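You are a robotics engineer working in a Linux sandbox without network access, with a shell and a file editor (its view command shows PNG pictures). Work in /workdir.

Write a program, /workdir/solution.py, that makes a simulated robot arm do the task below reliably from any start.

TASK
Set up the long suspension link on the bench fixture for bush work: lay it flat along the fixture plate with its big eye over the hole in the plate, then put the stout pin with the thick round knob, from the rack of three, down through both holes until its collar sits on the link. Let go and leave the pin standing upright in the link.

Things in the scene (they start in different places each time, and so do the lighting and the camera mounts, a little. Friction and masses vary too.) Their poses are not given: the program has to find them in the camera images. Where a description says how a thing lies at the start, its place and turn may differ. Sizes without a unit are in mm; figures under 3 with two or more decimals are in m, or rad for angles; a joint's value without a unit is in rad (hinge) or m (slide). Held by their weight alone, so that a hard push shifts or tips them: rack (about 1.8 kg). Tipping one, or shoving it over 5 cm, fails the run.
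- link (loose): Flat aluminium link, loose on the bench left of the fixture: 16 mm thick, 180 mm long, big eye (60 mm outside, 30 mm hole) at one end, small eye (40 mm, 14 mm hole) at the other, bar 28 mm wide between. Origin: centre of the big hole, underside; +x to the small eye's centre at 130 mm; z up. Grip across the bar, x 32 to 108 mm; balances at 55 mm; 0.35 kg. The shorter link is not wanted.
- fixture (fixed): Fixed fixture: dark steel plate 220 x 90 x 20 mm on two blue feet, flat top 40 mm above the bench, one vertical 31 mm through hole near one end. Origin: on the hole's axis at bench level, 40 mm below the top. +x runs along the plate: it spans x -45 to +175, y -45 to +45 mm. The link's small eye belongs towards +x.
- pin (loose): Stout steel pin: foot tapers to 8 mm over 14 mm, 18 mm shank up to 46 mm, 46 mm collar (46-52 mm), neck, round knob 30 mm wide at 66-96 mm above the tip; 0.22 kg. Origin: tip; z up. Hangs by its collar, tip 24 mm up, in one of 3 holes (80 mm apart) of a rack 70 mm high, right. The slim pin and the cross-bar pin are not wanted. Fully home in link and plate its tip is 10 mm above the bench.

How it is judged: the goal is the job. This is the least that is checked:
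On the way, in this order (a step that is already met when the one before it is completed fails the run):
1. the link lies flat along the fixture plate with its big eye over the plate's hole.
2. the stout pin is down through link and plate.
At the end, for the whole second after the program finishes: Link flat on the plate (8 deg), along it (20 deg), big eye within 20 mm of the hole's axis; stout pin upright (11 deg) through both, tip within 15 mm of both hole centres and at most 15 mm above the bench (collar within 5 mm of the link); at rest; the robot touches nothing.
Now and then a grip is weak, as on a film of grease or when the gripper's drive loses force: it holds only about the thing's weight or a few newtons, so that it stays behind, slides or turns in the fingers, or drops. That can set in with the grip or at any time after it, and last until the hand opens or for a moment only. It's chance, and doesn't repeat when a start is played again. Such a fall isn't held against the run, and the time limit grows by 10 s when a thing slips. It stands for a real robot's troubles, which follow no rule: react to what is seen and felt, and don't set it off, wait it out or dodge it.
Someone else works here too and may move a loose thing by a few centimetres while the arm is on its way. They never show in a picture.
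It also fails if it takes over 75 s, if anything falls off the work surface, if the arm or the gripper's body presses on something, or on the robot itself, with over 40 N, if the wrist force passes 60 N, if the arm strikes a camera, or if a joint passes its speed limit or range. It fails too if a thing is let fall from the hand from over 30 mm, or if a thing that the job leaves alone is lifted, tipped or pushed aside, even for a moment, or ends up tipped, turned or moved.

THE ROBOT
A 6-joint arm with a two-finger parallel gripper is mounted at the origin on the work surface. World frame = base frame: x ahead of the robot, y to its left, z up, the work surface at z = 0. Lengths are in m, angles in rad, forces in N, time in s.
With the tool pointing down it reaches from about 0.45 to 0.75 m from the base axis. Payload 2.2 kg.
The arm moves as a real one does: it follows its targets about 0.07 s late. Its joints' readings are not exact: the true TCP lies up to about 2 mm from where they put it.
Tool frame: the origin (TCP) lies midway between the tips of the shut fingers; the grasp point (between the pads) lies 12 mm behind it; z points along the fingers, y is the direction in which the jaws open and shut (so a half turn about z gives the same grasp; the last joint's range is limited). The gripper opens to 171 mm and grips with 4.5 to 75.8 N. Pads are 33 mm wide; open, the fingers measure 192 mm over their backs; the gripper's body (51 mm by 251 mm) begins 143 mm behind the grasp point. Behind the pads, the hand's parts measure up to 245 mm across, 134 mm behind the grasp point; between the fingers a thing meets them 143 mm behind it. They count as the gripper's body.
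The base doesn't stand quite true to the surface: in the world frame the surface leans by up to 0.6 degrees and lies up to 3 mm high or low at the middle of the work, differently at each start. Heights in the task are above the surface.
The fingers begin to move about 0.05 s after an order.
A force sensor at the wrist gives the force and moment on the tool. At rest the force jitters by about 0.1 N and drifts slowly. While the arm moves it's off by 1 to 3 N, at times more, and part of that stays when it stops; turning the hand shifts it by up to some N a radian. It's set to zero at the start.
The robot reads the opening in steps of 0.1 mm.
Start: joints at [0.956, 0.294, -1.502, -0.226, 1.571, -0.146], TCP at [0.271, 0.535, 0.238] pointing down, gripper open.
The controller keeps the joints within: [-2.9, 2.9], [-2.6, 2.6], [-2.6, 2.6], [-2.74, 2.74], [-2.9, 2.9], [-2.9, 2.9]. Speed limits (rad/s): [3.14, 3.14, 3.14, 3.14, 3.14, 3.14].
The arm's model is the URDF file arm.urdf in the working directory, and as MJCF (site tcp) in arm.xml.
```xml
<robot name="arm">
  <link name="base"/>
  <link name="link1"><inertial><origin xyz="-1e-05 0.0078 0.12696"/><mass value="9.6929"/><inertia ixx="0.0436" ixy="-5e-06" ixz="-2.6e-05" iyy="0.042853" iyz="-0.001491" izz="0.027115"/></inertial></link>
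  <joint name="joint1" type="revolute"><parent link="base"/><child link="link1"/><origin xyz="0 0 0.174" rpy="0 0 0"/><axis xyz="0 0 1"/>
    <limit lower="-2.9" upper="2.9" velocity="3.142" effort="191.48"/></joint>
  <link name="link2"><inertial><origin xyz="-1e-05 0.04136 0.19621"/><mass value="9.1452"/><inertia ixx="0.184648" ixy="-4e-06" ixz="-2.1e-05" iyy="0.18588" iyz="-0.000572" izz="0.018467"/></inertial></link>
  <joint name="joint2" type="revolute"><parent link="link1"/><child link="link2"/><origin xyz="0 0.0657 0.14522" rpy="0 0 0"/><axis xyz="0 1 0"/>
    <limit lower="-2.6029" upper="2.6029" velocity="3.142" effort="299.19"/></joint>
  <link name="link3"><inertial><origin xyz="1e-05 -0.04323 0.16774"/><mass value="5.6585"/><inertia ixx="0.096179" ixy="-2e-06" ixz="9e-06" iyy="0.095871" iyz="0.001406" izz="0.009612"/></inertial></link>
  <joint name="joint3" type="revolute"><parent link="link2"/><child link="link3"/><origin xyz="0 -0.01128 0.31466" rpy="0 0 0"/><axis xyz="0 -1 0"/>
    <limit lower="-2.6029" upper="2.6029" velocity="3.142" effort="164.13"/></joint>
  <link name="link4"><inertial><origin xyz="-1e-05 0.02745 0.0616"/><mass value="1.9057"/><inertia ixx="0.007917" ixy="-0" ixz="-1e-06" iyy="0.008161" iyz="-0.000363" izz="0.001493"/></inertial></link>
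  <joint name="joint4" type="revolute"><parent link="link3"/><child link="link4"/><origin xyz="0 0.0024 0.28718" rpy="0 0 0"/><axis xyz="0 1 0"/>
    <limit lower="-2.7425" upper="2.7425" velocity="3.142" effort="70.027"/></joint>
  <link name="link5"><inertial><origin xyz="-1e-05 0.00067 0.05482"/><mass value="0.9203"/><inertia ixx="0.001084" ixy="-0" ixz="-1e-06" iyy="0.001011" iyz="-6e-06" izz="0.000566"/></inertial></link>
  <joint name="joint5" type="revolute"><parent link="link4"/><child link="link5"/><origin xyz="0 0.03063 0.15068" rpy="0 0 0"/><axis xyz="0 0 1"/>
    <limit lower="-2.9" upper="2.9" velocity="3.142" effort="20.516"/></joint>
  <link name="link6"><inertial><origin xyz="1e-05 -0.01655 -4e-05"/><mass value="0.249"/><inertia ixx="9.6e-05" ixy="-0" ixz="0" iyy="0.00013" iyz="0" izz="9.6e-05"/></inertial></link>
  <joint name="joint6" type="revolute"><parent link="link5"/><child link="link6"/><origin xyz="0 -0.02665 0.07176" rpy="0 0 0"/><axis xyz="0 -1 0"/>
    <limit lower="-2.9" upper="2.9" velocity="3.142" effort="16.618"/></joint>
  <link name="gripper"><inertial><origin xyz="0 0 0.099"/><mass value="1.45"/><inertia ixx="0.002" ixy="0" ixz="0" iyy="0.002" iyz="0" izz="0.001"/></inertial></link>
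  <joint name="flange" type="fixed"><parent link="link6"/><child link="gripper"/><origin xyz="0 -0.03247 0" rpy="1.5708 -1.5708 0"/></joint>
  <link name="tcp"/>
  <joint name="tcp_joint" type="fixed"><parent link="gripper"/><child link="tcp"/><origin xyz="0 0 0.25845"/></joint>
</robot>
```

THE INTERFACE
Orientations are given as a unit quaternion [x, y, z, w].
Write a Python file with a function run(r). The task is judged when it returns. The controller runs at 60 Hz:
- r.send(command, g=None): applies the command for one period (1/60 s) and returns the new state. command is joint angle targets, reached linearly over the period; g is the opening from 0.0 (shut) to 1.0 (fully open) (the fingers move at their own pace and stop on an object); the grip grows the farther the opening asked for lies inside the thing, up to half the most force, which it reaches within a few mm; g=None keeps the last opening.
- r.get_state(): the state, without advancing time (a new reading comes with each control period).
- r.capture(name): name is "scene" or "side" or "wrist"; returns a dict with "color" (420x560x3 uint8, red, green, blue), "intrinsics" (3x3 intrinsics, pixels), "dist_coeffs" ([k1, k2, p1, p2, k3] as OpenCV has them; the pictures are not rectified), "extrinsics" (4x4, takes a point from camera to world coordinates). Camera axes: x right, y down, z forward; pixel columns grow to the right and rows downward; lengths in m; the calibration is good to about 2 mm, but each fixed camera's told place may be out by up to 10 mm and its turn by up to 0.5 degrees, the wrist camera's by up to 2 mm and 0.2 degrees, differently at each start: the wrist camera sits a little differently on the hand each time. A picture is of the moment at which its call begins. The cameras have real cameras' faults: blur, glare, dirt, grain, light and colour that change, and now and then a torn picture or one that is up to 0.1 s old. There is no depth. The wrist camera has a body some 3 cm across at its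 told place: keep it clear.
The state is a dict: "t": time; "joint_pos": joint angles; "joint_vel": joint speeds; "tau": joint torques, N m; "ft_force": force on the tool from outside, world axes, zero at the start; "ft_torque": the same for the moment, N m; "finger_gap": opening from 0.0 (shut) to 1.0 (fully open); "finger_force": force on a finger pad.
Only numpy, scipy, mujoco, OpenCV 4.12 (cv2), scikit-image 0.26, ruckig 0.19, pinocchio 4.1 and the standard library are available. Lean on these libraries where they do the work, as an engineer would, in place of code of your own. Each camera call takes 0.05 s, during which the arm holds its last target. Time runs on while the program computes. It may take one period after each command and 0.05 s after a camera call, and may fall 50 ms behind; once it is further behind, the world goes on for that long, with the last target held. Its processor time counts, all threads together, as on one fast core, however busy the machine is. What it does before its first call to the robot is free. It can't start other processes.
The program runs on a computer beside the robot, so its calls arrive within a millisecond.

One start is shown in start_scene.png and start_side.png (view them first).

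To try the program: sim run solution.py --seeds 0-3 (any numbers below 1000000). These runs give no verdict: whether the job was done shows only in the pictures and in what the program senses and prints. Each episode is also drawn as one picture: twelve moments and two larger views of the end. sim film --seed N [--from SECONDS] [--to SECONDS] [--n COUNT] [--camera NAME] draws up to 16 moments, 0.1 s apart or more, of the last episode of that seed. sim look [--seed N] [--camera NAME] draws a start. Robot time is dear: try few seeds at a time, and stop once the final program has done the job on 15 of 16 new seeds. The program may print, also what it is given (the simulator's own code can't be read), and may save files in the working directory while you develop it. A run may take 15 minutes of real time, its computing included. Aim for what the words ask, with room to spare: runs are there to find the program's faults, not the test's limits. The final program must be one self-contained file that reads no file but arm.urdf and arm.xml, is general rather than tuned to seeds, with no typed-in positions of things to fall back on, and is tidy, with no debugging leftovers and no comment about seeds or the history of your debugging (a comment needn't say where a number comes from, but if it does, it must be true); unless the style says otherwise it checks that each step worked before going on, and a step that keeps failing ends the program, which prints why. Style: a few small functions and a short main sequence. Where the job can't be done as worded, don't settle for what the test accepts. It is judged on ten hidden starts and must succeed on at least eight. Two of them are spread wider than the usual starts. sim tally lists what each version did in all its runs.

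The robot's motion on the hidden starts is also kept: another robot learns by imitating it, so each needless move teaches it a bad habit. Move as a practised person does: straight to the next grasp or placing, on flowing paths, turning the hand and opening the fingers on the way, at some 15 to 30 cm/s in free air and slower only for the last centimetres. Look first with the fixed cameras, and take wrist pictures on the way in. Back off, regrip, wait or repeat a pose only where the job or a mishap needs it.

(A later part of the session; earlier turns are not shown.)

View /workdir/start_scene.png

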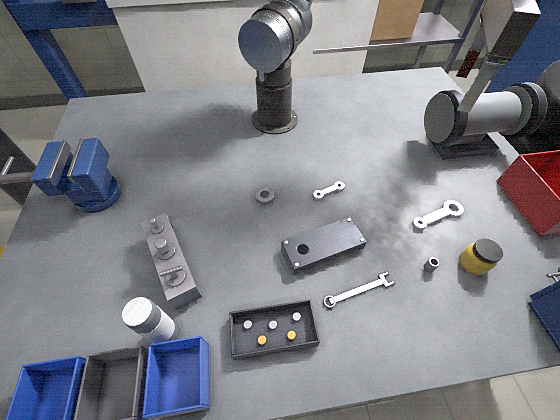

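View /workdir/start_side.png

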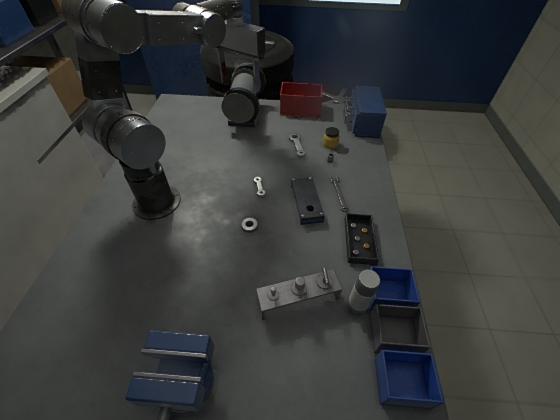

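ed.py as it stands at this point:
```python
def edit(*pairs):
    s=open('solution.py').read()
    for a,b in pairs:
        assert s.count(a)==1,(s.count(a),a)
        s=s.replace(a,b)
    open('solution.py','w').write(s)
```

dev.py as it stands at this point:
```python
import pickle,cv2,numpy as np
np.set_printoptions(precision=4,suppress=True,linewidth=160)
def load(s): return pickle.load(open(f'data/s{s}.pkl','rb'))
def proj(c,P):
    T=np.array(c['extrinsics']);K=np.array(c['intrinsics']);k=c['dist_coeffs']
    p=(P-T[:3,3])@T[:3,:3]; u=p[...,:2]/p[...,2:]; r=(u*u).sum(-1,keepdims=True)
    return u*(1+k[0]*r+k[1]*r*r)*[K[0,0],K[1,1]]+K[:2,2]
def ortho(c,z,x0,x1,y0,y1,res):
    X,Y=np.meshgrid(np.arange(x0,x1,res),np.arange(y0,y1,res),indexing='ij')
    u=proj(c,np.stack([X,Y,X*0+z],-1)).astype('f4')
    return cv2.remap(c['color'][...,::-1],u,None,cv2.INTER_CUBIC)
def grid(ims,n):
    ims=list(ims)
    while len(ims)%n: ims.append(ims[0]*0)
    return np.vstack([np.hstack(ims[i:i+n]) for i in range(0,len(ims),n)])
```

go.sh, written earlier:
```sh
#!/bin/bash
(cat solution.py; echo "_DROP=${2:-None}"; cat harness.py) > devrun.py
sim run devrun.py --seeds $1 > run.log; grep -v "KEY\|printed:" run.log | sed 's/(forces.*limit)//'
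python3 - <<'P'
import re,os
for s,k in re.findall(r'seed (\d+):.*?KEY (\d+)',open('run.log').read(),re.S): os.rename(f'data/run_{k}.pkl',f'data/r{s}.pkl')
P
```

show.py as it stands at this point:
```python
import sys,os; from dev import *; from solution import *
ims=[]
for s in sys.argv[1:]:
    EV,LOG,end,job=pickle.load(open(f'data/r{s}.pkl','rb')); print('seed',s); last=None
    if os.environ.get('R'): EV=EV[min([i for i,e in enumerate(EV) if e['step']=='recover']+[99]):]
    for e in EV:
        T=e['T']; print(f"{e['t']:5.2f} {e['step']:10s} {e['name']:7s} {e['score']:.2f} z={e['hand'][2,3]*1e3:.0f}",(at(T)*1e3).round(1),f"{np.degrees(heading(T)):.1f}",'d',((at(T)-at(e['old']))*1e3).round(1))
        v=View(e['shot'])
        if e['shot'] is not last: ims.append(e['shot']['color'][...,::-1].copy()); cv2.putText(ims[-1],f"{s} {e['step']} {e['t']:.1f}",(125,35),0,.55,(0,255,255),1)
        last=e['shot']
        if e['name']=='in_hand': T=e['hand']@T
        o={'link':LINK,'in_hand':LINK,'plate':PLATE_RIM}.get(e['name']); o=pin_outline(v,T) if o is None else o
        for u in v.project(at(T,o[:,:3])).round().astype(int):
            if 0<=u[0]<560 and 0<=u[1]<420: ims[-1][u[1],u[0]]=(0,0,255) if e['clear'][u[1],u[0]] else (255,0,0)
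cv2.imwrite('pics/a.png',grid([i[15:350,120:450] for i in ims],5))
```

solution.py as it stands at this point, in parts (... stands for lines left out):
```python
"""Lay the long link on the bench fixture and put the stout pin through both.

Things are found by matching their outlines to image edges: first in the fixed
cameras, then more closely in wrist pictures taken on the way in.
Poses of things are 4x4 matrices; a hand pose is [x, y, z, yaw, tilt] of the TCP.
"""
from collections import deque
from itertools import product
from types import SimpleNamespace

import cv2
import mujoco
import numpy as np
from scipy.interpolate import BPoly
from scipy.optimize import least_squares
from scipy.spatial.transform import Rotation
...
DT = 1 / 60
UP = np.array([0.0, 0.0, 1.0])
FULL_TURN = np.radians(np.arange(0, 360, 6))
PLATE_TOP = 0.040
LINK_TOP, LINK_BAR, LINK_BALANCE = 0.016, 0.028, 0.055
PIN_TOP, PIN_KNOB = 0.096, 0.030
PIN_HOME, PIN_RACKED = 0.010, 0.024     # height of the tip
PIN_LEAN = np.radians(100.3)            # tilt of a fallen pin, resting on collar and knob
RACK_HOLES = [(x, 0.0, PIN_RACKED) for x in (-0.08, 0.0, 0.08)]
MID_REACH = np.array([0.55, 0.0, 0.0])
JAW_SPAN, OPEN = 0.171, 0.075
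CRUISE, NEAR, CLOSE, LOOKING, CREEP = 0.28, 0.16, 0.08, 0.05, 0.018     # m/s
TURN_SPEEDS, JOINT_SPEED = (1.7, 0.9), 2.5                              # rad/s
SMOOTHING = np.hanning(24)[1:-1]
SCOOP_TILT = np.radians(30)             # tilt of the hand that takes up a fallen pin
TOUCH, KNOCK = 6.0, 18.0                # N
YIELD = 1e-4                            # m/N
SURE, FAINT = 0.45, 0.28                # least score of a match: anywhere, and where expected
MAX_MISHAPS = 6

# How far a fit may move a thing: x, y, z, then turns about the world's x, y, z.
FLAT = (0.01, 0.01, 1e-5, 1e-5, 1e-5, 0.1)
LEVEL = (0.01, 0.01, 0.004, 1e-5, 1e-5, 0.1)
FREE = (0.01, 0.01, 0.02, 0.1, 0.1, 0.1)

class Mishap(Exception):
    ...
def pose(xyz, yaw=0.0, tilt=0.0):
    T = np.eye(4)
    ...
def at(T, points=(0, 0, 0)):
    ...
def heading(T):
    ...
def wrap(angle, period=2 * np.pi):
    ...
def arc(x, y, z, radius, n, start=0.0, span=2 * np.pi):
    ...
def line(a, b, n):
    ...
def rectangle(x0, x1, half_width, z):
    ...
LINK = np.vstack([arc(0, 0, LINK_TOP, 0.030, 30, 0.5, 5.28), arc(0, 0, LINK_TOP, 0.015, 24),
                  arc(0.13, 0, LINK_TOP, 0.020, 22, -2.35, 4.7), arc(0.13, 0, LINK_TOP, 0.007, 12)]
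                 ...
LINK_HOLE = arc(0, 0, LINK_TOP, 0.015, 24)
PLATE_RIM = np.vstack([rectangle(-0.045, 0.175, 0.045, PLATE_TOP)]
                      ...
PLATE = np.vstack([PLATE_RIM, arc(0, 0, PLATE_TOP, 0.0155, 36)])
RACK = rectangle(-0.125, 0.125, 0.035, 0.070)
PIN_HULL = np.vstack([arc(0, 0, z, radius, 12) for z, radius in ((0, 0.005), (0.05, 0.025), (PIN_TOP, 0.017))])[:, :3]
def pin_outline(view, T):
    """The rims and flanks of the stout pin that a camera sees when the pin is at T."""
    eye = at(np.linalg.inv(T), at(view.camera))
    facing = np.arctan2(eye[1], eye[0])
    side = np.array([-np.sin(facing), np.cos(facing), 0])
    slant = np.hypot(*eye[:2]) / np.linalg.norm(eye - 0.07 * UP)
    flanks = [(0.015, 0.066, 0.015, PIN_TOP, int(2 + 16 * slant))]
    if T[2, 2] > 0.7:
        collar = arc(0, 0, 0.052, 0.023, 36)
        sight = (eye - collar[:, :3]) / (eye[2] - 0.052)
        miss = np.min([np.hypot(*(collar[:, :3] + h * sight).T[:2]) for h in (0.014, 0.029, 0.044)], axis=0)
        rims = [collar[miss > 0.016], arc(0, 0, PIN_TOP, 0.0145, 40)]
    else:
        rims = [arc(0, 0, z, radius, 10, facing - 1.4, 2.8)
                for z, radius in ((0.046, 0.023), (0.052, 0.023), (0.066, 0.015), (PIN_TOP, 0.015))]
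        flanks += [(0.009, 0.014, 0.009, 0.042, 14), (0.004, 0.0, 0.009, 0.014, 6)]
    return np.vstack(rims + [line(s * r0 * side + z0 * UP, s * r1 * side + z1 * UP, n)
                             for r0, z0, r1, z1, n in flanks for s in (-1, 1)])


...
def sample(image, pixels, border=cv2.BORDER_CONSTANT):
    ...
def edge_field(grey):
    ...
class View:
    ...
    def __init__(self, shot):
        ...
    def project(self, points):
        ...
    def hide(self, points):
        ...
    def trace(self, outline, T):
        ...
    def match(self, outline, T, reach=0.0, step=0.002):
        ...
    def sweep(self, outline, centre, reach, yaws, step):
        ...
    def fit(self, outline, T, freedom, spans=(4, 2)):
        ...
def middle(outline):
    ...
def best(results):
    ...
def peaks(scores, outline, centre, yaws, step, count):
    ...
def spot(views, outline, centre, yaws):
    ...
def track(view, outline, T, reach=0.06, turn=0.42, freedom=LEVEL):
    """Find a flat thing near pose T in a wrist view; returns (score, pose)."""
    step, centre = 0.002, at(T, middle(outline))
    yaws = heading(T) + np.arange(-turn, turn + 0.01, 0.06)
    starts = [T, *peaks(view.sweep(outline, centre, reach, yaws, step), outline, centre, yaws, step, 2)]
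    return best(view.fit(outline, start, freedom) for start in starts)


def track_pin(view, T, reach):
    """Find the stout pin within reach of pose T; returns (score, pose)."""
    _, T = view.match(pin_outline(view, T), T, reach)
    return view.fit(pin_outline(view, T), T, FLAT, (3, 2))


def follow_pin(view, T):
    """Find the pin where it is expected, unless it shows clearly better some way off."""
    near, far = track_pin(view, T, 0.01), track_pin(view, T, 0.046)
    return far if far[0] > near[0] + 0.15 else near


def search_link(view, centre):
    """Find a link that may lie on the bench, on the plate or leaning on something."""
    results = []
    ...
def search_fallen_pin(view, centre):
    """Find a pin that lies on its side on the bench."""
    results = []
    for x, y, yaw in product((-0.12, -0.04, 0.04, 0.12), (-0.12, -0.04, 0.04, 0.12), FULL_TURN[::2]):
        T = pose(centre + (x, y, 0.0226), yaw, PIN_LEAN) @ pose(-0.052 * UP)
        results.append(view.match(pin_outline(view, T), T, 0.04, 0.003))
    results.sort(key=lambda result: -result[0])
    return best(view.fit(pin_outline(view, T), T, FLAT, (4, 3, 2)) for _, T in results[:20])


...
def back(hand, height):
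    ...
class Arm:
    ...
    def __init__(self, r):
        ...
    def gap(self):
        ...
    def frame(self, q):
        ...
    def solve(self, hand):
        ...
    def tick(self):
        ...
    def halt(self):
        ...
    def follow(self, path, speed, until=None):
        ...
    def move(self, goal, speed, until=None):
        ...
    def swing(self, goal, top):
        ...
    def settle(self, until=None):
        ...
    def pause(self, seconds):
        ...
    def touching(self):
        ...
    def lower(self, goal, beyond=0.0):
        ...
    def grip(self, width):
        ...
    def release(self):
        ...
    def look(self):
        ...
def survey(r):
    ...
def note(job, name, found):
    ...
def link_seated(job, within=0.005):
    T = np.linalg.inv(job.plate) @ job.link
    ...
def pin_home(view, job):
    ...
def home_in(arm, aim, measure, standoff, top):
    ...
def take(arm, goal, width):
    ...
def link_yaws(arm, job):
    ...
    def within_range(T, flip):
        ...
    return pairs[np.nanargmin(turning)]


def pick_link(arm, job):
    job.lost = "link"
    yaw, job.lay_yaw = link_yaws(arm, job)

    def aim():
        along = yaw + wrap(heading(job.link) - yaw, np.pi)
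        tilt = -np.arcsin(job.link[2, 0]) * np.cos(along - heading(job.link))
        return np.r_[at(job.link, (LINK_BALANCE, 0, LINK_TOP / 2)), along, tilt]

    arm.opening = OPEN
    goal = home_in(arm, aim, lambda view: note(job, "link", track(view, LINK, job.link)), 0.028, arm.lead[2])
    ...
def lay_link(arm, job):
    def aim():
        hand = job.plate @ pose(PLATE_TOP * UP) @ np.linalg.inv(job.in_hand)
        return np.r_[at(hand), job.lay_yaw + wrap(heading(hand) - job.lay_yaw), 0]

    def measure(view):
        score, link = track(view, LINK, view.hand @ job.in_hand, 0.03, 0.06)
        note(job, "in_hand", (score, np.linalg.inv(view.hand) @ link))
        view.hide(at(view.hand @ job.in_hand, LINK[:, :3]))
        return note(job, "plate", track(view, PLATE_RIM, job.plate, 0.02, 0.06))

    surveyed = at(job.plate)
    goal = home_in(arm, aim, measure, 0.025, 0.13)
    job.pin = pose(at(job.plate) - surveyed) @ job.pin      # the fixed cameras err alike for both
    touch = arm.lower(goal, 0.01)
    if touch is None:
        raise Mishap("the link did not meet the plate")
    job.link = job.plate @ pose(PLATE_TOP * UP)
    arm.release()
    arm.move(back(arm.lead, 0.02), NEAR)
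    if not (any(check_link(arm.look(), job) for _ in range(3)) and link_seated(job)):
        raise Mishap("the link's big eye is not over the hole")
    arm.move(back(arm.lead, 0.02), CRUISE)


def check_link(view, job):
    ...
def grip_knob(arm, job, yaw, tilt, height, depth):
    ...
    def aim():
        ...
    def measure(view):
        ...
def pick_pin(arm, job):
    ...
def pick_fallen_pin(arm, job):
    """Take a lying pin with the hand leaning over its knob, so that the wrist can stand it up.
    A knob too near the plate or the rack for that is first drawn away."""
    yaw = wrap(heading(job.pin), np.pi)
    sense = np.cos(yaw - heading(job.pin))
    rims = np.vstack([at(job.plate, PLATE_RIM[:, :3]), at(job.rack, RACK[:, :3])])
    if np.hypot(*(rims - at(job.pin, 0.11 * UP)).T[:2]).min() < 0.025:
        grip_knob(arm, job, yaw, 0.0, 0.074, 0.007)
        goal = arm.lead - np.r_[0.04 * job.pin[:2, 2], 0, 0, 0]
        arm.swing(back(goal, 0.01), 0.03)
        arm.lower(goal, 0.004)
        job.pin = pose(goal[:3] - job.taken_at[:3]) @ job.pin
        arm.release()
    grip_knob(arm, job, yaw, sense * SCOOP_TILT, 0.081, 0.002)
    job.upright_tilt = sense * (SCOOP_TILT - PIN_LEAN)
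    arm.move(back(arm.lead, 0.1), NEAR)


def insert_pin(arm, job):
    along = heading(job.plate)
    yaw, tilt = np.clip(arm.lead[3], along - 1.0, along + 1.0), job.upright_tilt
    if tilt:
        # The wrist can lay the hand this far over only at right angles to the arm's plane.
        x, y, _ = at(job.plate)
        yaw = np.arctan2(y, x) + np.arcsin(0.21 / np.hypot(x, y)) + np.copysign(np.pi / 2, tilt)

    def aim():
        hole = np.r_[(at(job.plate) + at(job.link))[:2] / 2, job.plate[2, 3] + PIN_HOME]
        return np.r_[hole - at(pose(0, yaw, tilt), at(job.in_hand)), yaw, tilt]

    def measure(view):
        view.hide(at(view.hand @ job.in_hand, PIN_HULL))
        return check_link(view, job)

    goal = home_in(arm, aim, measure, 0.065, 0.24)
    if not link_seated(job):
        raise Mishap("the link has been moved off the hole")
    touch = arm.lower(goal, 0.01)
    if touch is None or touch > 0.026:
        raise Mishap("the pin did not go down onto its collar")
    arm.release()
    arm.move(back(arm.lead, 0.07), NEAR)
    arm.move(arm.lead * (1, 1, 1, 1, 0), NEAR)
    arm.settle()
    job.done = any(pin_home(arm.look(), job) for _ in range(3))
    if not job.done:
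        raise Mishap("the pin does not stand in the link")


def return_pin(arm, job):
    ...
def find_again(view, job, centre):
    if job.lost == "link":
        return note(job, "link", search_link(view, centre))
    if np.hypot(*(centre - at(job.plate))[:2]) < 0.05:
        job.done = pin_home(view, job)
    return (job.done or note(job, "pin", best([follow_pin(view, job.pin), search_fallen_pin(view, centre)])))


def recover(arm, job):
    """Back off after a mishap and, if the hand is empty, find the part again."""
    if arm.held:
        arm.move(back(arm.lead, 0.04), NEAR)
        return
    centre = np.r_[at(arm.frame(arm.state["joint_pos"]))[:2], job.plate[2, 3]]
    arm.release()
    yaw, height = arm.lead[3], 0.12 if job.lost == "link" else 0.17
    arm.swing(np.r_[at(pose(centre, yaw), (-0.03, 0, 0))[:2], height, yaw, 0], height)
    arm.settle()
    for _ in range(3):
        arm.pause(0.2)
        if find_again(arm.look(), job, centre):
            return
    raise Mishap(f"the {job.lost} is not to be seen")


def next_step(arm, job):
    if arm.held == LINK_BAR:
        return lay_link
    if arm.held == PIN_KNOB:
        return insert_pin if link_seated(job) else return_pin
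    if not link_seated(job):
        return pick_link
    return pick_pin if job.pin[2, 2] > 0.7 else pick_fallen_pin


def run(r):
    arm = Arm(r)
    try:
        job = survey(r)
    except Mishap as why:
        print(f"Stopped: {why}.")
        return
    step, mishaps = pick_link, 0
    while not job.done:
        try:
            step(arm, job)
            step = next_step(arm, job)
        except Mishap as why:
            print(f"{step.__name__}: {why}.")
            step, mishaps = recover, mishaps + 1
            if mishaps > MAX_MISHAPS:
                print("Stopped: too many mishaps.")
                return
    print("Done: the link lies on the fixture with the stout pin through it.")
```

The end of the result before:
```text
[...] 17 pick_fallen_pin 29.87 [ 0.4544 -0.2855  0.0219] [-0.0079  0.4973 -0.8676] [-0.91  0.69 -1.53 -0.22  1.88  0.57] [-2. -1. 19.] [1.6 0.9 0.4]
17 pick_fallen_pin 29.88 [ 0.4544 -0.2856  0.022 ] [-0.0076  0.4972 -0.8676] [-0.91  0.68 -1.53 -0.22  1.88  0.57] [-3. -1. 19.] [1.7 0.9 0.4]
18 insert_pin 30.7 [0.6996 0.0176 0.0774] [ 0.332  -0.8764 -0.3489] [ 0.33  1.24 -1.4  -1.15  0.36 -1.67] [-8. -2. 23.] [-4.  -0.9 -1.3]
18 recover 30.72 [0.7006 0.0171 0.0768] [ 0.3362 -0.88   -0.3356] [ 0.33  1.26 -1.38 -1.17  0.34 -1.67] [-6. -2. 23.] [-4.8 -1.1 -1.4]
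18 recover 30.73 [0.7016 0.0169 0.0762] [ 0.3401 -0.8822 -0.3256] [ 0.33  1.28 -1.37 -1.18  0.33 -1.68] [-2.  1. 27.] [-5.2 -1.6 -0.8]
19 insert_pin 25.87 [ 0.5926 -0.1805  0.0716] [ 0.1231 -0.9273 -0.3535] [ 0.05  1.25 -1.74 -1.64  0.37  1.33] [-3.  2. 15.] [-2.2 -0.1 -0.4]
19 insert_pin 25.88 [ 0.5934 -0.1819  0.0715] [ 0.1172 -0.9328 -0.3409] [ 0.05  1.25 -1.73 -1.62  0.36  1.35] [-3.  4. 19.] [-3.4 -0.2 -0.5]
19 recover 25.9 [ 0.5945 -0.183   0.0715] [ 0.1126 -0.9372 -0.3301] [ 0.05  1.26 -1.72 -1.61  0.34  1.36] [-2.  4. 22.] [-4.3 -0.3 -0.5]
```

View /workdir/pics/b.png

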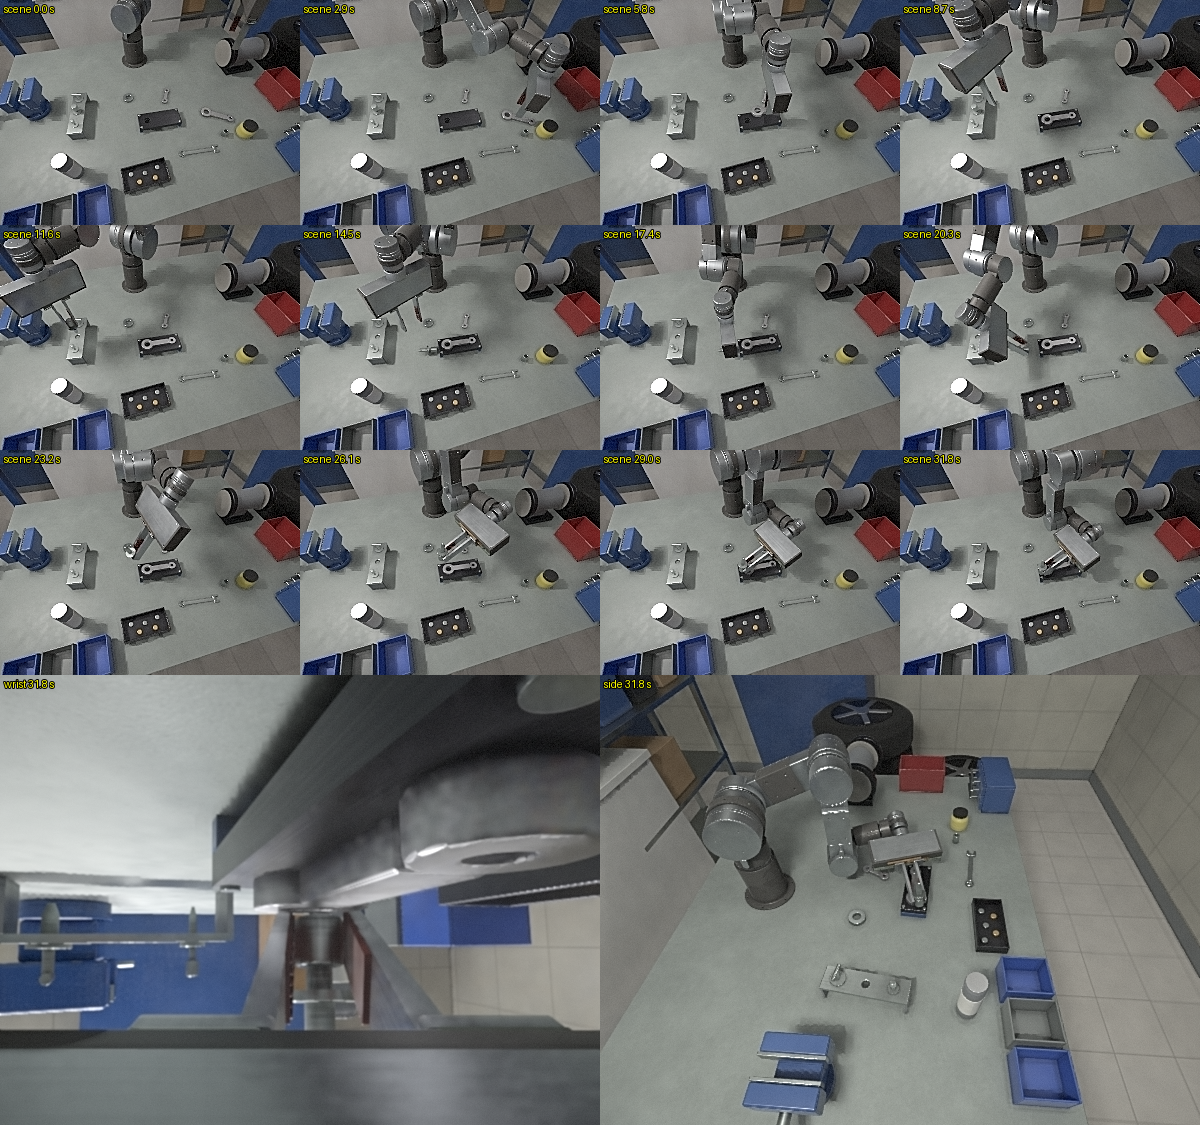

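```bash
cd /workdir; python3 - <<'E'
from ed import edit
s=open('solution.py').read()
def between(a,b): return s[s.index(a):s.index(b)]
edit(
('''    yaw = wrap(heading(job.pin), np.pi)
    sense = np.cos(yaw - heading(job.pin))
''','''    to_knob = np.arctan2(job.pin[1, 2], job.pin[0, 2])
    yaw = wrap(to_knob + 0.5, np.pi) - 0.5
    sense = np.cos(yaw - to_knob)
'''),
(between('def track_pin','def follow_pin'),'''def track_pin(view, T, reach):
    """Find the stout pin within reach of pose T, and a little turned if it lies; returns (score, pose)."""
    collar = at(T, 0.052 * UP)
    turns = [0] if upright(T) else np.arange(-0.21, 0.22, 0.07)
    starts = [pose(collar, turn) @ pose(-collar) @ T for turn in turns]
    matches = [view.match(pin_outline(view, start), start, reach)[1] for start in starts]
    return best(view.fit(pin_outline(view, match), match, FLAT, (2, 2)) for match in matches)


'''),
("    return best(view.fit(pin_outline(view, T), T, FLAT, (4, 3, 2)) for _, T in results[:20])","    return best(track_pin(view, T, 0.006) for _, T in results[:12])"),
("def wrap(","def upright(T):\n    return T[2, 2] > 0.7\n\n\ndef wrap("),
("    if T[2, 2] > 0.7:\n        collar","    if upright(T):\n        collar"),
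("pick_pin if job.pin[2, 2] > 0.7 else","pick_pin if upright(job.pin) else"),
('''    return (job.done or note(job, "pin", best([follow_pin(view, job.pin), search_fallen_pin(view, centre)])))
''','''    stayed = follow_pin(view, job.pin)
    view.hide(at(job.plate, PLATE_RIM[:, :3]))
    view.hide(at(job.rack, RACK[:, :3]))
    if stayed[0] < 0.6 and not job.done:
        stayed = best([stayed, search_fallen_pin(view, centre)])
    return job.done or note(job, "pin", stayed)
'''.replace('stayed','found')),
("pick_link, 0\n","pick_link, Counter()\n"),("import deque","import Counter, deque"),("MAX_MISHAPS = 6","MAX_REPEATS = 4"),
(between('            print(f"{step.__name__}','    print("Done'),'''            failure = f"{step.__name__}: {why}"
            print(failure)
            mishaps[failure] += 1
            if mishaps[failure] == MAX_REPEATS:
                print("Stopped: this step keeps failing.")
                return
            step = recover
'''),
)
E
mkdir -p old; cp data/r1[6-9].pkl old/
cat > t3.py <<'E'
from dev import *; from solution import *
ims=[]
for s in range(16,20):
    EV,LOG,end,job=pickle.load(open(f'old/r{s}.pkl','rb'))
    for e in EV:
        if e['name']=='pin' and not upright(e['T']) and e['score']>.3:
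            v=View(e['shot']); v.clear=e['clear'].astype('f4')
            if e['step']=='recover':
                v.hide(at(job.plate, PLATE_RIM[:, :3])); v.hide(at(job.rack, RACK[:, :3]))
                sc,T=search_fallen_pin(v,np.r_[at(e['hand'],(.03,0,0))[:2],job.plate[2,3]])
            else: sc,T=follow_pin(v,e['old'])
            c=v.project(at(T,.05*UP)).astype(int); im=np.pad(e['shot']['color'],((60,60),(60,60),(0,0)))[c[1]-10+0:c[1]+130,c[0]-10:c[0]+130,::-1]
            im=cv2.resize(cv2.normalize(im,None,0,255,cv2.NORM_MINMAX),(420,420),interpolation=cv2.INTER_CUBIC)
            for u in (v.project(at(T,pin_outline(v,T)[:,:3]))-c+70.5)*3: cv2.circle(im,tuple(u.astype(int)),1,(0,0,255),-1)
            cv2.putText(im,f'{s} {sc:.2f}',(5,20),0,.7,(0,255,255)); ims.append(im)
cv2.imwrite('pics/a.png',grid(ims,4))
E
python3 t3.py
```

View /workdir/pics/a.png

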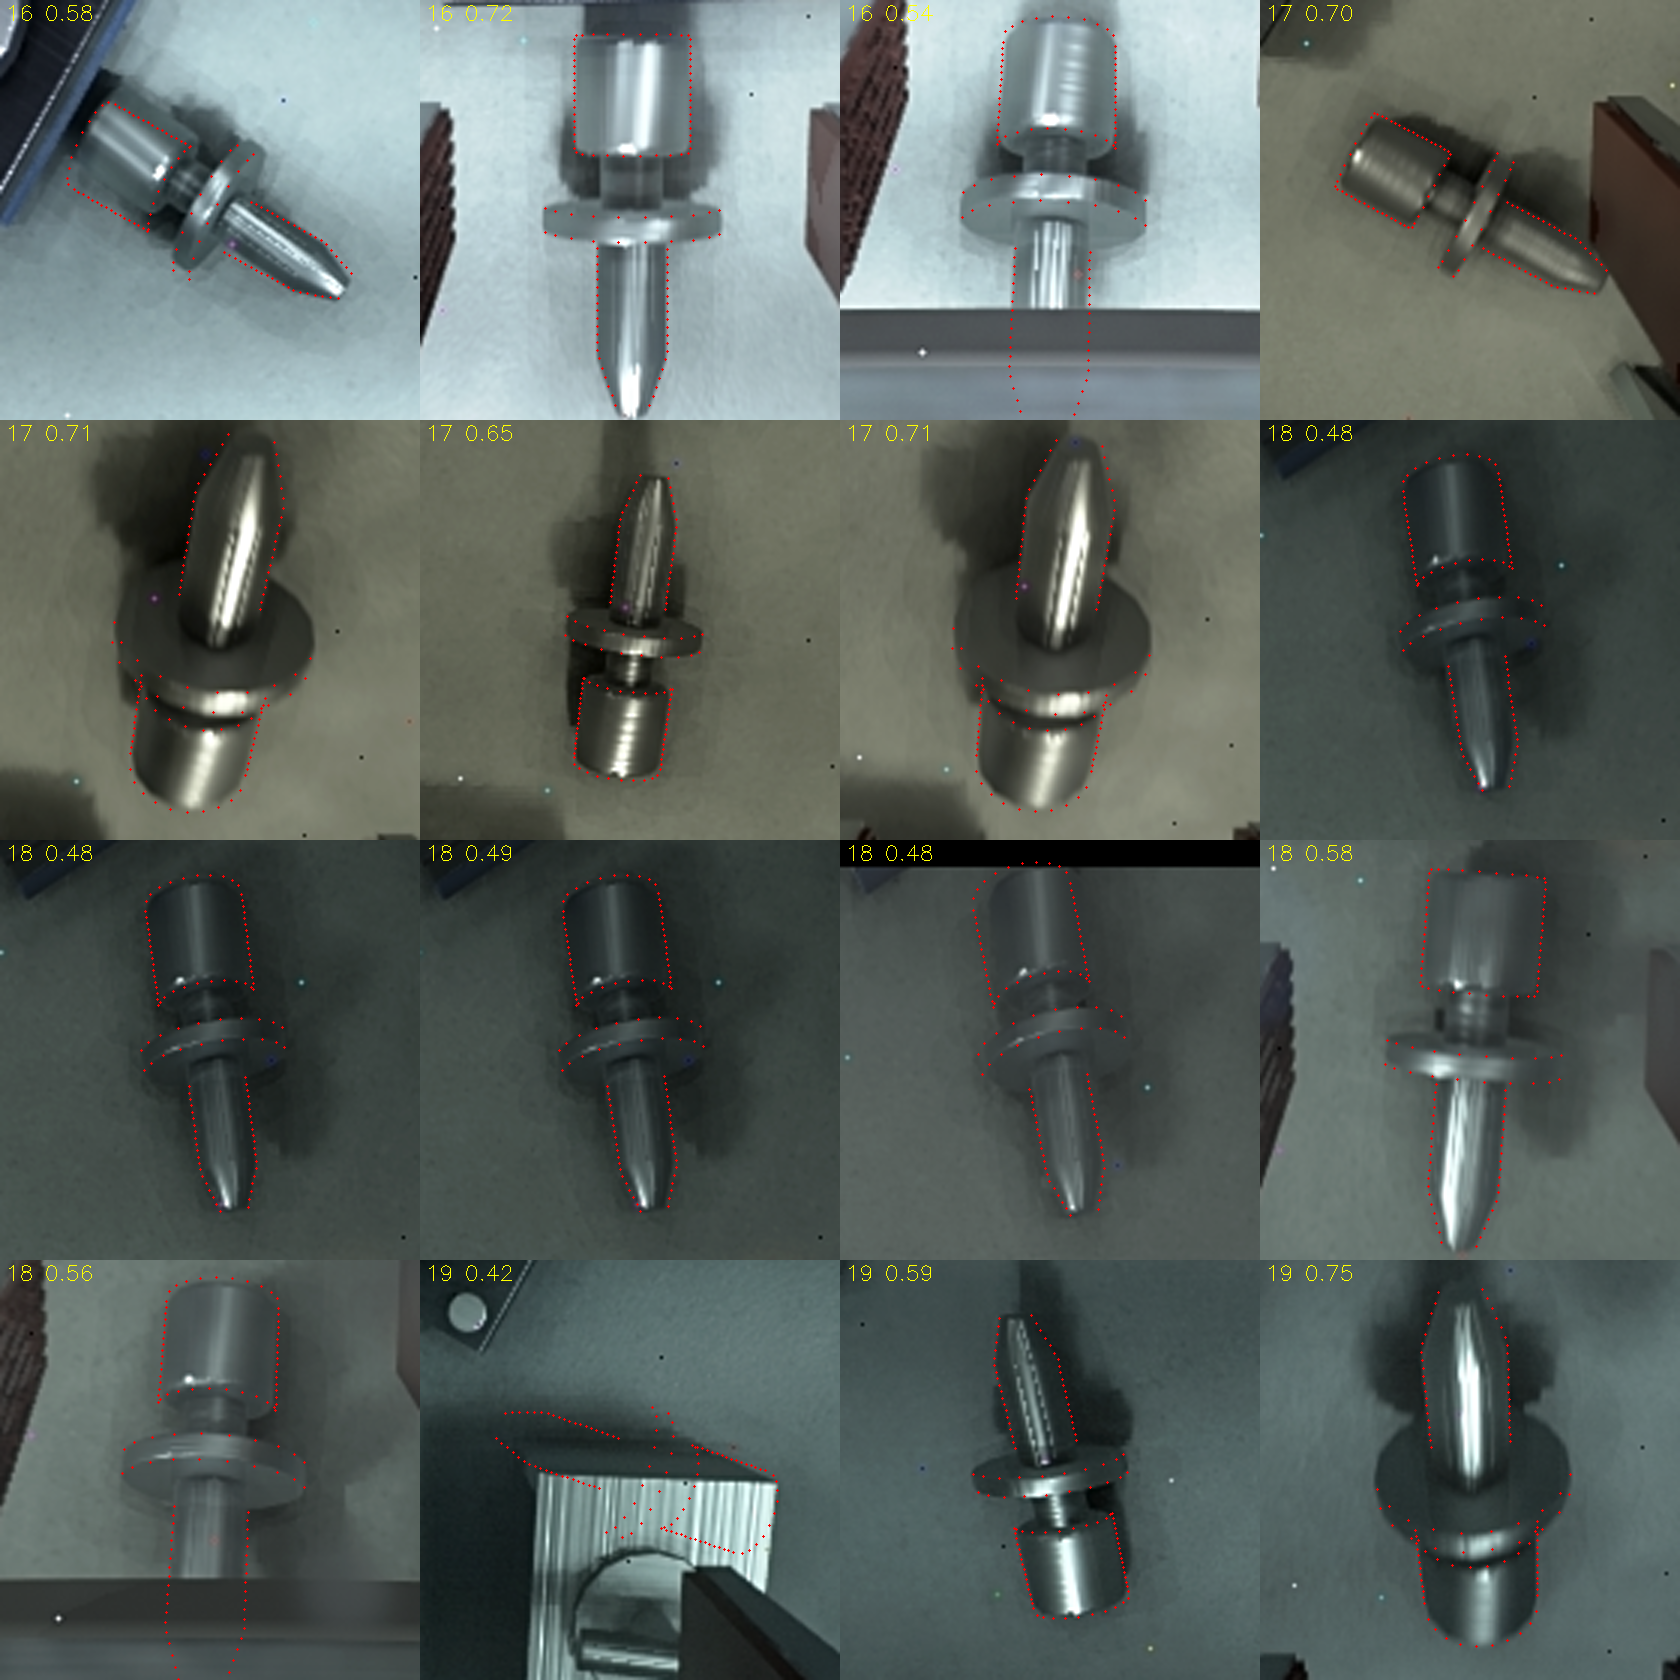

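```bash
cd /workdir; python3 - <<'E'
from ed import edit
s=open('solution.py').read()
def between(a,b): return s[s.index(a):s.index(b)]
edit(
(between('    centre = np.r_[at(arm.frame','    raise Mishap(f"the {job.lost}'),'''    here, last_seen = at(arm.frame(arm.state["joint_pos"])), at(getattr(job, job.lost))
    yaw, height = arm.lead[3], 0.12 if job.lost == "link" else 0.17
    arm.release()
    for place in (here, at(job.plate, middle(PLATE)), last_seen):
        centre = np.r_[place[:2], job.plate[2, 3]]
        arm.swing(np.r_[at(pose(centre, yaw), (-0.03, 0, 0))[:2], height, yaw, 0], height)
        arm.pause(0.55)
        if find_again(arm.look(), job, centre):
            return
'''),
("at(pose(0, yaw, tilt), at(job.in_hand))","at(pose(0, yaw, tilt), tip)"),
('''    def aim():
        hole =''','''    tip = at(job.in_hand) * (1, 0, 1)       # the jaws centre the pin

    def aim():
        hole ='''),
("np.pi / 2, tilt)\n\n","np.pi / 2, tilt)\n"),
)
E
./go.sh 16-19 '("insert_pin",0.7)'; R=1 python3 show.py 16 17 18 19| grep -v in_hand
```

View /workdir/pics/a.png

```text
seed 16: stopped at 75.00 s: out of time (75.0 s, 3.32 s of it while the program computed)
  peaks : {'wrist_N': 13.27, 'joint_speed': 0.8}; upsets: ['link was moved 20 mm at 2.0 s']
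    insert_pin: the part slipped out of the fingers
    insert_pin: the link has been moved off the hole
    insert_pin: the link has been moved off the hole
    insert_pin: the link has been moved off the hole
seed 17: ran (73.05 s, 6.57 s of it while the program computed)
  peaks : {'wrist_N': 14.72, 'joint_speed': 0.8}
    insert_pin: the part slipped out of the fingers
    insert_pin: the link has been moved off the hole
    lay_link: the part slipped out of the fingers
    insert_pin: the pin does not stand in the link
    pick_fallen_pin: the wrist camera does not show the target where it should be
    pick_link: the fingers closed on 16 mm, not 28 mm
    pick_fallen_pin: the wrist camera does not show the target where it should be
    pick_link: the fingers came down on top of something
    pick_fallen_pin: the wrist camera does not show the target where it should be
    pick_link: the fingers closed on 16 mm, not 28 mm
    pick_fallen_pin: the wrist camera does not show the target where it should be
    Stopped: this step keeps failing.
seed 18: ran (27.72 s, 2.95 s of it while the program computed)
  peaks : {'wrist_N': 6.11, 'joint_speed': 0.8}; upsets: ['link was moved 35 mm at 2.1 s']
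    insert_pin: the part slipped out of the fingers
    insert_pin: the wrist camera does not show the target where it should be
    insert_pin: the wrist camera does not show the target where it should be
    insert_pin: the wrist camera does not show the target where it should be
    insert_pin: the wrist camera does not show the target where it should be
    Stopped: this step keeps failing.
seed 19: ran (70.56 s, 3.12 s of it while the program computed)
  peaks : {'wrist_N': 11.01, 'joint_speed': 0.8}
    insert_pin: the part slipped out of the fingers
    insert_pin: the link has been moved off the hole
    insert_pin: the link has been moved off the hole
    insert_pin: the link has been moved off the hole
    insert_pin: the link has been moved off the hole
    Stopped: this step keeps failing.
4 run
seed 16
15.17 recover    pin     0.53 z=171 [ 530.7 -198.7   35.5] -95.9 d [113.2 186.1   9.4]
16.28 pick_fallen_pin pin     0.72 z=72 [ 532.5 -198.7   35.5] -95.8 d [ 1.8 -0.1 -0. ]
19.63 pick_fallen_pin pin     0.54 z=76 [ 517.5 -238.3   35.5] -98.6 d [-11.1  -0.4  -0. ]
seed 17
15.54 recover    pin     0.73 z=170 [ 463.1 -354.    36.2] -92.3 d [-65.3 110.1   8.7]
17.38 pick_fallen_pin pin     0.54 z=77 [ 459.2 -354.    36.2] -93.0 d [-3.9  0.  -0. ]
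21.92 insert_pin link    0.74 z=180 [ 510.1 -171.4   38.2] 85.6 d [ 0.4  3.4 -3.1]
21.92 insert_pin plate   0.34 z=180 [ 509.6 -177.3    1.1] 86.4 d [ 0.5 -3.  -3.2]
27.75 pick_link  link    0.95 z=86 [ 509.4 -175.7   38.1] 86.1 d [-0.7 -4.3 -0.1]
30.41 recover    link    0.95 z=120 [ 505.2 -174.7   39.7] 86.2 d [-4.1  1.   1.6]
31.02 pick_link  link    0.95 z=87 [ 504.9 -174.5   36.8] 86.0 d [-0.3  0.2 -2.9]
33.06 lay_link   plate   0.73 z=82 [ 508.9 -175.6    4. ] 85.8 d [-0.7  1.7  2.9]
34.54 lay_link   link    0.94 z=45 [ 510.1 -175.8   35.3] 85.3 d [ 1.3 -0.2 -8.7]
34.54 lay_link   plate   0.71 z=45 [ 508.7 -175.8    3.5] 86.0 d [-0.2 -0.2 -0.5]
35.92 pick_fallen_pin pin     0.52 z=80 [ 459.9 -354.5   39.1] -93.2 d [ 1.5 -2.2 -0. ]
40.49 insert_pin link    0.71 z=179 [ 510.4 -172.1   36.9] 85.7 d [0.3 3.7 1.7]
40.49 insert_pin plate   0.42 z=179 [ 509.7 -174.7    1.8] 86.4 d [ 1.   1.  -1.7]
45.49 recover    link    0.96 z=121 [ 510.4 -174.    39. ] 84.9 d [-0.  -1.9  2.1]
48.04 pick_fallen_pin pin     0.28 z=81 [ 504.8 -341.6   39.1] -95.5 d [44.9 12.9 -0. ]
48.45 pick_fallen_pin pin     0.10 z=69 [ 468.1 -350.3   39.1] -93.1 d [ 8.2  4.1 -0. ]
48.63 pick_fallen_pin pin     0.09 z=69 [ 468.7 -344.2   39.1] -92.5 d [ 8.8 10.2  0. ]
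48.81 pick_fallen_pin pin     0.11 z=69 [ 470.6 -352.7   39.1] -89.6 d [10.7  1.8 -0. ]
50.34 recover    link    0.49 z=120 [ 509.6 -166.7   26.2] 10.4 d [ -0.8   7.3 -12.8]
51.62 pick_link  link    0.58 z=69 [ 509.5 -175.    34.8] -6.7 d [-0.1 -8.3  8.6]
54.45 recover    link    0.94 z=119 [ 509.5 -173.9   39.9] 85.0 d [-0.   1.1  5.1]
56.03 pick_fallen_pin pin     0.27 z=81 [ 497.6 -398.2   39.1] -97.5 d [ 37.7 -43.7  -0. ]
56.44 pick_fallen_pin pin     0.10 z=69 [ 470.6 -352.8   39.1] -89.5 d [10.7  1.7 -0. ]
56.58 pick_fallen_pin pin     0.25 z=69 [ 489.4 -396.9   39.1] -94.1 d [ 29.5 -42.5   0. ]
56.75 pick_fallen_pin pin     0.24 z=69 [ 489.7 -396.9   39.1] -93.8 d [ 29.8 -42.4   0. ]
58.27 recover    link    0.48 z=120 [ 509.  -167.    27.1] 11.1 d [ -0.5   6.9 -12.8]
59.56 pick_link  link    0.55 z=68 [ 509.3 -175.2   34.3] 35.2 d [ 0.3 -8.2  7.2]
61.41 recover    link    0.95 z=119 [ 508.8 -175.4   40.6] 85.1 d [-0.5 -0.2  6.3]
62.72 pick_fallen_pin pin     0.28 z=81 [ 497.7 -397.9   39.1] -97.4 d [ 37.8 -43.4  -0. ]
63.12 pick_fallen_pin pin     0.25 z=71 [ 514.3 -341.8   39.1] -81.4 d [54.4 12.7  0. ]
63.28 pick_fallen_pin pin     0.09 z=69 [ 468.2 -343.9   39.1] -93.0 d [ 8.3 10.6  0. ]
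63.41 pick_fallen_pin pin     0.10 z=69 [ 470.6 -352.5   39.1] -89.6 d [10.7  1.9 -0. ]
64.94 recover    link    0.50 z=119 [ 509.4 -166.2   26.7] 10.1 d [  0.6   9.3 -13.9]
66.24 pick_link  link    0.58 z=71 [ 509.  -175.6   34.4] -13.9 d [-0.5 -9.4  7.8]
69.16 recover    link    0.94 z=119 [ 509.1 -174.2   39.9] 85.3 d [0.1 1.4 5.4]
70.81 pick_fallen_pin pin     0.27 z=81 [ 497.5 -398.1   39.1] -97.5 d [ 37.6 -43.7  -0. ]
71.22 pick_fallen_pin pin     0.11 z=70 [ 458.7 -360.3   39.1] -106.1 d [-1.2 -5.8  0. ]
71.37 pick_fallen_pin pin     0.09 z=69 [ 458.8 -360.1   39.1] -106.0 d [-1.1 -5.7  0. ]
71.53 pick_fallen_pin pin     0.09 z=69 [ 470.1 -352.7   39.1] -89.0 d [10.2  1.8  0. ]
seed 18
15.72 recover    pin     0.48 z=170 [ 603.9 -122.2   39.3] -118.9 d [115.  204.1   9. ]
16.93 pick_fallen_pin pin     0.43 z=79 [ 606.3 -118.6   39.3] -123.0 d [ 2.5  3.6 -0. ]
21.48 insert_pin link    0.06 z=176 [772.6  54.8  43.9] 102.7 d [87.7 10.2 -0.1]
21.48 insert_pin plate   0.00 z=176 [683.7  44.9   7.4] 77.9 d [0. 0. 0.]
21.82 insert_pin link    0.07 z=163 [771.9  57.3  44. ] 102.5 d [87.  12.6  0.1]
21.82 insert_pin plate   0.00 z=163 [683.7  44.9   7.4] 77.9 d [0. 0. 0.]
21.88 insert_pin link    0.07 z=161 [771.6  56.9  43.2] 102.4 d [86.7 12.3 -0.8]
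21.88 insert_pin plate   0.00 z=161 [683.7  44.9   7.4] 77.9 d [0. 0. 0.]
21.95 insert_pin link    0.07 z=162 [772.   57.6  43.9] 102.5 d [87.2 12.9  0. ]
21.95 insert_pin plate   0.00 z=162 [683.7  44.9   7.4] 77.9 d [ 0.  0. -0.]
22.92 insert_pin link    0.07 z=168 [771.1  56.   44.2] 102.3 d [86.3 11.4  0.3]
22.92 insert_pin plate   0.00 z=168 [683.7  44.9   7.4] 77.9 d [0. 0. 0.]
23.25 insert_pin link    0.08 z=163 [773.6  57.   43.8] 102.9 d [88.8 12.3 -0.2]
23.25 insert_pin plate   0.00 z=163 [683.7  44.9   7.4] 77.9 d [0. 0. 0.]
23.32 insert_pin link    0.07 z=162 [772.3  57.4  43.8] 102.6 d [87.5 12.7 -0.2]
23.32 insert_pin plate   0.00 z=162 [683.7  44.9   7.4] 77.9 d [0. 0. 0.]
23.38 insert_pin link    0.07 z=163 [773.5  57.3  43.8] 102.9 d [88.6 12.6 -0.2]
23.38 insert_pin plate   0.00 z=163 [683.7  44.9   7.4] 77.9 d [0. 0. 0.]
24.35 insert_pin link    0.08 z=175 [774.8  54.2  44.6] 103.2 d [90.   9.6  0.7]
24.35 insert_pin plate   0.00 z=175 [683.7  44.9   7.4] 77.9 d [0. 0. 0.]
24.68 insert_pin link    0.07 z=163 [773.   57.   43.9] 102.7 d [88.1 12.4 -0.1]
24.68 insert_pin plate   0.00 z=163 [683.7  44.9   7.4] 77.9 d [0. 0. 0.]
24.75 insert_pin link    0.07 z=162 [771.4  57.2  43.5] 102.4 d [86.6 12.6 -0.4]
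24.75 insert_pin plate   0.00 z=162 [683.7  44.9   7.4] 77.9 d [0. 0. 0.]
24.82 insert_pin link    0.07 z=163 [773.9  57.4  43.7] 103.0 d [89.  12.8 -0.2]
24.82 insert_pin plate   0.00 z=163 [683.7  44.9   7.4] 77.9 d [0. 0. 0.]
25.78 insert_pin link    0.07 z=168 [770.8  55.7  43.7] 102.2 d [86.  11.1 -0.2]
25.78 insert_pin plate   0.00 z=168 [683.7  44.9   7.4] 77.9 d [0. 0. 0.]
26.12 insert_pin link    0.07 z=163 [772.7  57.   43.9] 102.7 d [87.8 12.4 -0.1]
26.12 insert_pin plate   0.00 z=163 [683.7  44.9   7.4] 77.9 d [0. 0. 0.]
26.18 insert_pin link    0.07 z=162 [772.1  57.4  43.5] 102.6 d [87.3 12.8 -0.5]
26.18 insert_pin plate   0.00 z=162 [683.7  44.9   7.4] 77.9 d [0. 0. 0.]
26.25 insert_pin link    0.07 z=163 [774.   57.4  43.7] 103.0 d [89.1 12.7 -0.2]
26.25 insert_pin plate   0.00 z=163 [683.7  44.9   7.4] 77.9 d [0. 0. 0.]
seed 19
16.52 recover    pin     0.63 z=170 [ 446.4 -172.5   33. ] -93.3 d [127.9 126.8   8.7]
18.27 pick_fallen_pin pin     0.68 z=75 [ 447.9 -171.2   33. ] -93.0 d [ 1.5  1.3 -0. ]
22.80 insert_pin link    0.87 z=181 [ 590.3 -159.5   37.4] 74.7 d [-0.7 -4.9  3.1]
22.80 insert_pin plate   0.35 z=181 [ 588.5 -153.6    0.5] 77.2 d [-0.9  0.8 -0.7]
28.60 pick_link  link    0.95 z=83 [ 590.9 -154.6   33.7] 74.2 d [ 0.6  4.9 -3.7]
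30.68 lay_link   plate   0.76 z=81 [ 589.  -154.4    1.3] 77.2 d [ 0.5 -0.8  0.9]
32.22 lay_link   link    0.94 z=42 [ 590.3 -154.8   34.4] 74.1 d [ 1.3 -0.3 -7. ]
32.22 lay_link   plate   0.73 z=42 [ 589.4 -154.3    1.4] 77.2 d [0.4 0.1 0.1]
33.55 pick_fallen_pin pin     0.67 z=78 [ 447.5 -172.6   33.9] -94.6 d [-0.9 -0.5 -0. ]
38.08 insert_pin link    0.85 z=177 [ 589.6 -158.3   38.4] 75.0 d [-0.7 -3.5  4.1]
38.08 insert_pin plate   0.33 z=177 [ 588.8 -148.2    4.1] 77.0 d [-0.6  6.2  2.6]
43.85 pick_link  link    0.94 z=84 [ 590.4 -154.8   33.4] 74.2 d [ 0.9  3.4 -5.1]
45.95 lay_link   plate   0.70 z=85 [ 589.  -154.4    2.3] 77.3 d [ 0.2 -6.2 -1.8]
47.58 lay_link   link    0.94 z=42 [ 589.6 -154.6   34.5] 74.2 d [ 0.6 -0.2 -7.8]
47.58 lay_link   plate   0.72 z=42 [ 589.5 -154.4    1.2] 77.1 d [ 0.5  0.  -1.1]
48.97 pick_fallen_pin pin     0.67 z=76 [ 446.6 -174.5   32.1] -96.4 d [-1.1  4.3 -0. ]
53.52 insert_pin link    0.85 z=177 [ 588.8 -157.9   38.6] 75.2 d [-0.7 -3.3  4.1]
53.52 insert_pin plate   0.32 z=177 [ 588.8 -148.3    3.9] 77.1 d [-0.6  6.1  2.7]
59.30 pick_link  link    0.95 z=85 [ 589.7 -154.7   33.6] 74.4 d [ 0.9  3.2 -5.1]
61.38 lay_link   plate   0.68 z=85 [ 588.9 -154.5    1.8] 77.3 d [ 0.1 -6.2 -2.1]
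63.02 lay_link   link    0.94 z=42 [ 589.8 -154.7   34.7] 74.1 d [ 0.9 -0.3 -7.1]
63.02 lay_link   plate   0.72 z=42 [ 589.5 -154.4    1.2] 77.1 d [ 0.5  0.1 -0.6]
64.34 pick_fallen_pin pin     0.66 z=74 [ 447.6 -176.7   30. ] -97.1 d [ 0.9  4.  -0. ]
68.91 insert_pin link    0.86 z=187 [ 589.3 -161.7   35.8] 74.5 d [-0.5 -6.9  1.1]
68.91 insert_pin plate   0.36 z=187 [ 588.6 -154.3    0.1] 77.2 d [-0.9  0.  -1.1]
```

```text
read_image /workdir/pics/a.png failed: ret.returncode=1, ret.stderr=b'convert: the picture is 1650x5025 pixels; each side may be at most 4096\n'
```

```bash
cd /workdir; cat > t4.py <<'E'
from dev import *; from solution import *
rows=[]
for s in list(range(2,16)):
    EV,LOG,end,job=pickle.load(open(f'data/r{s}.pkl','rb'))
    e=EV[0]; v=View(e['shot']); v.clear=e['clear'].astype('f4'); T=e['T']; o=[]; C=[]
    for x,r,a,sp in ((0,.03,.5,5.28),(0,.015,0,6.28),(.13,.02,-2.35,4.7),(.13,.007,0,6.28)):
        A=arc(x,0,.016,r,60,a,sp); n=np.c_[A[:,4],-A[:,3],0*A[:,0]]; offs=np.arange(-.0025,.0026,.0001)
        pr=v.project(at(T,A[:,None,:3]+offs[:,None]*n[:,None])); tg=v.trace(A,T)[2]
        f=offs[np.einsum('pok,pk->po',sample(v.field,pr),tg).argmax(1)]; ok=sample(v.clear,pr).min(1)>.9
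        sol=np.linalg.lstsq(np.c_[n[ok,:2],np.ones(ok.sum())],f[ok],rcond=None)[0] if ok.sum()>35 else [np.nan]*3
        o.append(sol[2]*1e3); C.append(sol[0]*1e3)
    print(s,np.round(o,2),np.round(C,2)); rows.append(o+C)
print(np.nanmedian(rows,0))
E
python3 t4.py
```

```text
2 [  nan  0.89 -0.82  0.46] [  nan -1.39  0.77  0.9 ]
3 [ nan  nan -0.7  0.6] [ nan  nan 0.69 0.72]
4 [-0.14  0.17 -0.67 -0.11] [ 0.62 -0.23  0.63  0.7 ]
5 [-0.55  0.63 -0.77  0.55] [ 1.24 -0.78  0.69  1.02]
6 [-0.29  0.24 -0.67  0.28] [-0.19 -0.2   0.59  0.95]
7 [-0.73  0.43 -0.99  0.42] [-0.69 -0.42  1.13  1.14]
8 [  nan  0.21 -0.66  0.16] [  nan -0.23  0.39  0.61]
9 [  nan  0.32 -0.95  0.48] [  nan -0.45  1.04  0.68]
10 [  nan   nan -0.84  0.27] [ nan  nan 0.86 0.6 ]
11 [-0.62  0.35 -0.77 -0.27] [-0.33 -0.13  0.06 -0.06]
12 [-0.32  0.78   nan   nan] [-0.03 -0.06   nan   nan]
13 [  nan  0.44 -0.26 -0.83] [  nan -0.41  0.39  0.07]
14 [-0.6   0.66   nan   nan] [-0.55 -0.38   nan   nan]
15 [-0.55  0.43 -0.72  0.48] [-0.35 -0.35  0.62  0.92]
[-0.552   0.4281 -0.7422  0.3489 -0.259  -0.3619  0.6584  0.7106]
```

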